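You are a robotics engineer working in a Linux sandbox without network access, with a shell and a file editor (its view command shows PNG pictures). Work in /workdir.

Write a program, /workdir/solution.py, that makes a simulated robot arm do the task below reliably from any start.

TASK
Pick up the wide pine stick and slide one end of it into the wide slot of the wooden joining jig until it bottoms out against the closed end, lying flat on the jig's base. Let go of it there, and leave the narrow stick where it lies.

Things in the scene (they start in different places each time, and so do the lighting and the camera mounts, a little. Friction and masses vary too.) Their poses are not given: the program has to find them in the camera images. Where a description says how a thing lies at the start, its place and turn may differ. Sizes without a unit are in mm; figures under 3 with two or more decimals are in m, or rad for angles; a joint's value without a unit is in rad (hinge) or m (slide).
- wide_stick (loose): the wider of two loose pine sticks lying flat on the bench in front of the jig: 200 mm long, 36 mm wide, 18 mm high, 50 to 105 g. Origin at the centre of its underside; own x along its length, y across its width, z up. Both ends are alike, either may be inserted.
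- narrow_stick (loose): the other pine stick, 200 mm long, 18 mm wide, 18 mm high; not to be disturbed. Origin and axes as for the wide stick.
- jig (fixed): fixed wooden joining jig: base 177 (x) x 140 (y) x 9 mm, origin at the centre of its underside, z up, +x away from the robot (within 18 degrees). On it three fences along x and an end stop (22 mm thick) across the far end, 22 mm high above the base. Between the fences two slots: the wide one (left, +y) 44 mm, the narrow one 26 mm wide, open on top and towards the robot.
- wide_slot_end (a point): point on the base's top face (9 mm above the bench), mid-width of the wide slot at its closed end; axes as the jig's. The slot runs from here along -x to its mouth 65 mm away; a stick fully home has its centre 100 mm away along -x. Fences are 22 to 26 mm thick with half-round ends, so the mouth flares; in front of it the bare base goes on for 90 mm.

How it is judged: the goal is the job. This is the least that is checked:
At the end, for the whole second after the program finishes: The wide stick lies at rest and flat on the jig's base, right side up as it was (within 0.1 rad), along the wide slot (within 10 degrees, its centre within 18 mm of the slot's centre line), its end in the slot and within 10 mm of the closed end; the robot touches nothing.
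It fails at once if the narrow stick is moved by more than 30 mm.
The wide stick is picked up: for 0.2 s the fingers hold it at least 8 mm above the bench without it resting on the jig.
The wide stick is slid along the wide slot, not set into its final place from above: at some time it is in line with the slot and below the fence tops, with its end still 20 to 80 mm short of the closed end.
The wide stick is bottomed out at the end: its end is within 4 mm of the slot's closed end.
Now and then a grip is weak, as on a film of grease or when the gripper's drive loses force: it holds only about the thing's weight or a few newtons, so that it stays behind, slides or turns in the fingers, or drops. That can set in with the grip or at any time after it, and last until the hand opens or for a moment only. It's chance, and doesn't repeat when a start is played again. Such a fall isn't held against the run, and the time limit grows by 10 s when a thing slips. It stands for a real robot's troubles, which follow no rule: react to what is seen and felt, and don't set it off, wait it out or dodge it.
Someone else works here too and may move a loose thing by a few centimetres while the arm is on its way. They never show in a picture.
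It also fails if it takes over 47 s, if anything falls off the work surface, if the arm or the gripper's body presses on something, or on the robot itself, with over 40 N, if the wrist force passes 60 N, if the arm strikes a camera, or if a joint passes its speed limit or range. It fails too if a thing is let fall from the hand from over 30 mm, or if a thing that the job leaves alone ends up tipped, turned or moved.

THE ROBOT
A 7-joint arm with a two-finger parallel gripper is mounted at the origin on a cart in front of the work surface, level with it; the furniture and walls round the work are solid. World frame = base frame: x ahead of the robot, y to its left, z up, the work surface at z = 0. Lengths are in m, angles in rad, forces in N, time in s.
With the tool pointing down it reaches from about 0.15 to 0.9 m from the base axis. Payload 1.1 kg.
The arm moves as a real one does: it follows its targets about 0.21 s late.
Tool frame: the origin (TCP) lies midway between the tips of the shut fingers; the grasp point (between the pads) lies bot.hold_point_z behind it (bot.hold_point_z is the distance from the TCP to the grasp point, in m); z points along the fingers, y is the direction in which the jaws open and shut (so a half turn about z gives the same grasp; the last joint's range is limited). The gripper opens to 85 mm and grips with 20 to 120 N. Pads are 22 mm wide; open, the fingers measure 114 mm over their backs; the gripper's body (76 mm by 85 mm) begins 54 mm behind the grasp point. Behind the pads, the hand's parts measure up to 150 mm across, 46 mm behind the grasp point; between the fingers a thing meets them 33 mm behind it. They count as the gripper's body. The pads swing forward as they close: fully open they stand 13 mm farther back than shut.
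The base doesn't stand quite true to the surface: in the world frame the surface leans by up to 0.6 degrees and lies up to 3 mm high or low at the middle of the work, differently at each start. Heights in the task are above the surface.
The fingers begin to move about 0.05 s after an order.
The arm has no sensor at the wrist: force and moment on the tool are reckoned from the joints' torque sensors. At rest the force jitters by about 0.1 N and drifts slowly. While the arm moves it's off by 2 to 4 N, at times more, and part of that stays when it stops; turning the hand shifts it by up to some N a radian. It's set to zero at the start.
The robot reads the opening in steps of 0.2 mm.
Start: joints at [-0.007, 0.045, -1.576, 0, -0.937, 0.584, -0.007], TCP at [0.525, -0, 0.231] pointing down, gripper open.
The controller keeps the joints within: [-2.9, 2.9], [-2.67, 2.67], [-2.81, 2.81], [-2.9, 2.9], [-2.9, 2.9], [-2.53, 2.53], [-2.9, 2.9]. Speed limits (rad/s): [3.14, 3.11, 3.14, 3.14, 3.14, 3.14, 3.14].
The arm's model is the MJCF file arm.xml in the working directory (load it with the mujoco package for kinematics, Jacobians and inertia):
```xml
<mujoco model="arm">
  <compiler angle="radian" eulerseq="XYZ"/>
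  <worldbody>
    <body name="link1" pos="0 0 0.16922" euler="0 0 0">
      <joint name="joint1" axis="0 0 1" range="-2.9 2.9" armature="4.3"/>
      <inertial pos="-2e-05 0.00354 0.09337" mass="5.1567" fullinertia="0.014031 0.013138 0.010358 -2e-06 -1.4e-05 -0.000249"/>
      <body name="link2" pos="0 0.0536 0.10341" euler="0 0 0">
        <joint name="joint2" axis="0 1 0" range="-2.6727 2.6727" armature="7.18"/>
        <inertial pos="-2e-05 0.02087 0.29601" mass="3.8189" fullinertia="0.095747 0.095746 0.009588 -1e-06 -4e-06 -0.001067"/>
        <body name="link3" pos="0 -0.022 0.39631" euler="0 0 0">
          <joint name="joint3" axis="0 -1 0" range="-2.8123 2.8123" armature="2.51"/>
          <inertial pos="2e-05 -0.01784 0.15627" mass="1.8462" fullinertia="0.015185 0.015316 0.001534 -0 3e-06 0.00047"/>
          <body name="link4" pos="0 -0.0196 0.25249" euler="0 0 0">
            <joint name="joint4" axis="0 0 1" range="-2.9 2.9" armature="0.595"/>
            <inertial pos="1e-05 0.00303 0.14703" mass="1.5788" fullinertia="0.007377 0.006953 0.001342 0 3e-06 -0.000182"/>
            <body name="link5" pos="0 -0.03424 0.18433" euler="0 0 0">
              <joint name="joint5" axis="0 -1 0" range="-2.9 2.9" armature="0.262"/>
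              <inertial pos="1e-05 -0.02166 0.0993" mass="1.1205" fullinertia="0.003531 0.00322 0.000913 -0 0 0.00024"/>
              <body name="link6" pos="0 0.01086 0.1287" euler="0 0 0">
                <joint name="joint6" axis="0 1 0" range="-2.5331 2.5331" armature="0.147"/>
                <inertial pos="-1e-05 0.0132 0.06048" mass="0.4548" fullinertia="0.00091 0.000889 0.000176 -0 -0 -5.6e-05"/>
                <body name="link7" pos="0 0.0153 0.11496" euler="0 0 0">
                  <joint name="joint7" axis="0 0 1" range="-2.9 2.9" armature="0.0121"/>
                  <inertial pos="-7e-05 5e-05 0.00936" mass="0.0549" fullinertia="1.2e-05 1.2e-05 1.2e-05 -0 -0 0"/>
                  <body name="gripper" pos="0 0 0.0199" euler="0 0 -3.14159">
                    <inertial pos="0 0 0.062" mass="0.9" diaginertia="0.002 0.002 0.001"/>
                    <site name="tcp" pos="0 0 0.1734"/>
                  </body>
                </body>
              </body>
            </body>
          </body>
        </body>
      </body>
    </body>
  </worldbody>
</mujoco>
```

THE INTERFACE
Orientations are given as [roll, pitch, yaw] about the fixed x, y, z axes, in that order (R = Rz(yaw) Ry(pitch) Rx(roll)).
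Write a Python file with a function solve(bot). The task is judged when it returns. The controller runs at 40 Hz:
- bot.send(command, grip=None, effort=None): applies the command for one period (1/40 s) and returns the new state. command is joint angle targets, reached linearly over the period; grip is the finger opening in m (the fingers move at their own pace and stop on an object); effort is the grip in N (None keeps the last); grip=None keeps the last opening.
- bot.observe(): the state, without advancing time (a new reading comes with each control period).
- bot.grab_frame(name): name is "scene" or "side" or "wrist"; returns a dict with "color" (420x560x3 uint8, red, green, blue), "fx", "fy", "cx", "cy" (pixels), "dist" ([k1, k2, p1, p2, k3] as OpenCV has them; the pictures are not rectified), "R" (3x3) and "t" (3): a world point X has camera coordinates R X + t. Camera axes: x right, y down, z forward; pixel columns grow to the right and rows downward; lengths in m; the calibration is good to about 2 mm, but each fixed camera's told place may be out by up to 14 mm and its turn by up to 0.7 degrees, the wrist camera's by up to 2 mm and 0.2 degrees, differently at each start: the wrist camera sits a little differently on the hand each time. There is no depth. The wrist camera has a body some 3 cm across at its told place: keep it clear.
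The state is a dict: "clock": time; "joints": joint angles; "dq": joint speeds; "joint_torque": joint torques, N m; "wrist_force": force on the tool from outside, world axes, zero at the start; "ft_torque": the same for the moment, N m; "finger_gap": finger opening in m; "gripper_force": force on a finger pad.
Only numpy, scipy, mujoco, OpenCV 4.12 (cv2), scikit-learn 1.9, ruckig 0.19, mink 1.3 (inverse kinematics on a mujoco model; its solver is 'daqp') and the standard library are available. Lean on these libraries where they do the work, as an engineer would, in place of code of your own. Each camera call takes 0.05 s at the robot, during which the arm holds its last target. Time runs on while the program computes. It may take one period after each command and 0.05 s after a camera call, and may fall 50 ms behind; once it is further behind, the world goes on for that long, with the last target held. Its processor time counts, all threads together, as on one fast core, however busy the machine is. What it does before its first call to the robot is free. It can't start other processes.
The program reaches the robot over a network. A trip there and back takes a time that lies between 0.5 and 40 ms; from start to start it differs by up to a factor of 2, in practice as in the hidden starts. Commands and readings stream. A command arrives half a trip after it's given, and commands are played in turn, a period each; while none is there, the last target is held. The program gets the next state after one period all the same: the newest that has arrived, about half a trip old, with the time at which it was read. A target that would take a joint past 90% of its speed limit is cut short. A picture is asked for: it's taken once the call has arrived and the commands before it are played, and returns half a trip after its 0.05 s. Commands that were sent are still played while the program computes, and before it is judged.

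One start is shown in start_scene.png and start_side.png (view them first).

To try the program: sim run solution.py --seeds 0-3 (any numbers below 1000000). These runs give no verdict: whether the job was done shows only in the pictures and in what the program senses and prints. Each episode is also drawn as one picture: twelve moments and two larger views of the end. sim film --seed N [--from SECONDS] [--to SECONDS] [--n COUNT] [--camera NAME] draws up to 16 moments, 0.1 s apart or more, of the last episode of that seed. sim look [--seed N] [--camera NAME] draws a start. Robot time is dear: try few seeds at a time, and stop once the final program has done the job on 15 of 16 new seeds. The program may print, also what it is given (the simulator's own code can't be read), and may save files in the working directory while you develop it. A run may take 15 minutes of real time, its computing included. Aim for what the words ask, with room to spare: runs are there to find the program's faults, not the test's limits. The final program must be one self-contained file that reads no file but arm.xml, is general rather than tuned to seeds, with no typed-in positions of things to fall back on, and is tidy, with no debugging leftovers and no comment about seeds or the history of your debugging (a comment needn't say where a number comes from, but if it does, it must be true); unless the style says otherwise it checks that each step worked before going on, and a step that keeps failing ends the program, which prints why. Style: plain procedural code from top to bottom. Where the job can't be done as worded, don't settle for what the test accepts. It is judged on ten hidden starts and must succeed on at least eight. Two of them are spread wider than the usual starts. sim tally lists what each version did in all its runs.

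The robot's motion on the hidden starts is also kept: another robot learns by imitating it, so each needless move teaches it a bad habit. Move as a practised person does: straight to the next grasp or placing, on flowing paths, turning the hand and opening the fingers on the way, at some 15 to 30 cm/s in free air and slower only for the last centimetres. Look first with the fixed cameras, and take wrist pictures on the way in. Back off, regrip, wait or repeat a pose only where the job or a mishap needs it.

View /workdir/start_scene.png

View /workdir/start_side.png

```bash
cd /workdir; ls -la; sim --help; sim run --help; sim look --help; sim film --help; nproc; python -V
```

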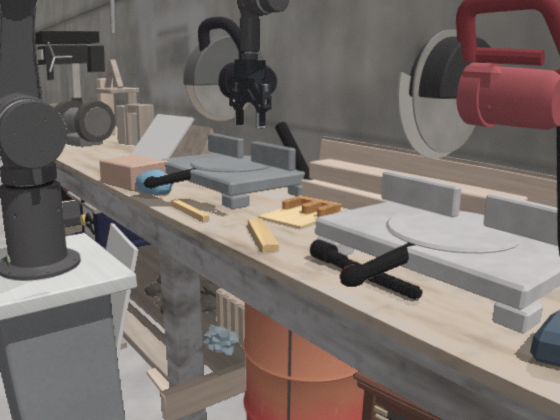

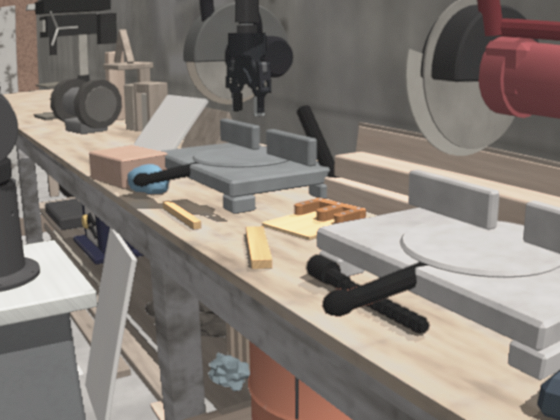

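```text
total 652
drwxr-xr-x  3 agent agent   4096 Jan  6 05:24 .
drwxr-xr-x 23 root  root    4096 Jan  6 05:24 ..
-rw-r--r--  1 agent agent   2405 Jan  1  1970 arm.xml
drwxr-xr-x  2 agent agent   4096 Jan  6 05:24 pics
-rw-r--r--  1 agent agent 335646 Jan  1  1970 start_scene.png
-rw-r--r--  1 agent agent 312605 Jan  1  1970 start_side.png
usage: sim [-h] {run,look,film,tally} ...

positional arguments:
  {run,look,film,tally}

options:
  -h, --help            show this help message and exit
usage: sim run [-h] [--seeds SEEDS] [--film] program

positional arguments:
  program

options:
  -h, --help     show this help message and exit
  --seeds SEEDS
  --film
usage: sim look [-h] [--seed SEED] [--camera CAMERA]

options:
  -h, --help       show this help message and exit
  --seed SEED
  --camera CAMERA
usage: sim film [-h] [--seed SEED] [--from START] [--to STOP] [--n N]
                [--camera CAMERA]

options:
  -h, --help       show this help message and exit
  --seed SEED
  --from START
  --to STOP
  --n N
  --camera CAMERA
4
Python 3.13.15
```

```bash
cd /workdir; mkdir -p data; cat > grab.py <<'E'
import numpy as np, pickle, time, os
def solve(bot):
    s=bot.observe(); 
    d={n:bot.grab_frame(n) for n in ("scene","side","wrist")}
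    d['s']=s
    print(s, bot.hold_point_z, [a for a in dir(bot) if not a.startswith('_')])
    for n in ("scene","side","wrist"):
        f=d[n]; print(n,{k:np.round(v,3).tolist() for k,v in f.items() if k!='color'}, -np.array(f['R']).T@f['t'])
    k=len(os.listdir('data'))
    pickle.dump(d,open(f'data/g{k}.pkl','wb'))
E
sim run grab.py --seeds 0-1; ls data pics; sim look --seed 2 --camera wrist
```

```text
seed 0: ran (1.54 s)
  peaks (forces smoothed over 0.04 s; joint_speed as a share of its limit): {'wrist_N': 0.05, 'joint_speed': 0.0}
  printed:
    {'clock': 0.0, 'joints': array([-7.49848739e-03,  4.52021237e-02, -1.57651709e+00,  8.00830289e-05,
           -9.36932377e-01,  5.84396112e-01, -7.49705550e-03]), 'dq': array([-0.00294213, -0.0011028 , -0.00232606, -0.00016559,  0.00176694,
            0.00484486,  0.00049863]), 'joint_torque': array([-1.81173407e-01, -2.29161417e+01,  2.68582051e+01, -7.14365676e-01,
            1.53023765e+00,  2.53118481e-03,  4.96856924e-02]), 'wrist_force': array([0., 0., 0.]), 'ft_torque': array([-0.00298378, -0.00193002, -0.00448808]), 'gripper_force': 0.0, 'finger_gap': 0.085409} 0.0187 ['Unreachable', 'grab_frame', 'hold_point_z', 'observe', 'send']
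    scene {'fx': 519.513, 'fy': 519.513, 'cx': 278.074, 'cy': 213.072, 'dist': [-0.18, 0.0, 0.0, 0.0, 0.0], 'R': [[0.802, -0.596, -0.041], [-0.173, -0.167, -0.971], [0.571, 0.786, -0.237]], 't': [-0.477, 0.134, 1.025]} [-0.17985401 -1.06701528  0.35346316]
    side {'fx': 651.444, 'fy': 651.444, 'cx': 277.972, 'cy': 214.466, 'dist': [-0.29, 0.0, 0.0, 0.0, 0.0], 'R': [[0.85, -0.526, -0.032], [-0.168, -0.212, -0.963], [0.5, 0.823, -0.268]], 't': [-0.498, 0.12, 1.091]} [-0.10256098 -1.13555347  0.39203342]
    wrist {'fx': 411.707, 'fy': 411.707, 'cx': 283.786, 'cy': 200.986, 'dist': [-0.016, 0.0, 0.0, 0.0, 0.0], 'R': [[0.0, -1.0, 0.0], [-0.962, -0.0, 0.274], [-0.274, -0.0, -0.962]], 't': [0.002, 0.469, 0.522]} [0.59401462 0.0023191  0.37395791]
seed 1: ran (1.52 s)
  peaks (forces smoothed over 0.04 s; joint_speed as a share of its limit): {'wrist_N': 0.06, 'joint_speed': 0.0}
  printed:
    {'clock': 0.0, 'joints': array([-7.49955903e-03,  4.51991674e-02, -1.57652024e+00,  7.52057758e-05,
           -9.36935319e-01,  5.84403844e-01, -7.50086151e-03]), 'dq': array([-0.00255218, -0.00014228,  0.00243674,  0.0026177 ,  0.00260682,
            0.00228343,  0.00135292]), 'joint_torque': array([-5.48318108e-02, -2.26302214e+01,  2.69284897e+01, -6.23880493e-01,
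            1.61255292e+00,  5.58485771e-03,  4.88660007e-02]), 'wrist_force': array([0., 0., 0.]), 'ft_torque': array([ 0.00442889, -0.01013309,  0.00299798]), 'gripper_force': 0.0, 'finger_gap': 0.085409} 0.0187 ['Unreachable', 'grab_frame', 'hold_point_z', 'observe', 'send']
    scene {'fx': 519.513, 'fy': 519.513, 'cx': 278.074, 'cy': 213.072, 'dist': [-0.18, 0.0, 0.0, 0.0, 0.0], 'R': [[0.805, -0.593, -0.01], [-0.156, -0.194, -0.969], [0.573, 0.781, -0.248]], 't': [-0.489, 0.12, 0.995]} [-0.15734911 -1.04411722  0.35773865]
    side {'fx': 651.444, 'fy': 651.444, 'cx': 277.972, 'cy': 214.466, 'dist': [-0.29, 0.0, 0.0, 0.0, 0.0], 'R': [[0.853, -0.521, -0.019], [-0.178, -0.257, -0.95], [0.491, 0.814, -0.312]], 't': [-0.511, 0.1, 1.091]} [-0.08132151 -1.12896315  0.42527976]
    wrist {'fx': 411.707, 'fy': 411.707, 'cx': 283.786, 'cy': 200.986, 'dist': [-0.016, 0.0, 0.0, 0.0, 0.0], 'R': [[0.0, -1.0, 0.0], [-0.962, -0.0, 0.274], [-0.274, -0.0, -0.962]], 't': [0.002, 0.469, 0.522]} [0.59400016 0.00231472 0.37393925]
2 run
data:
g0.pkl
g1.pkl

pics:
picture: /workdir/pics/look_1.png
```

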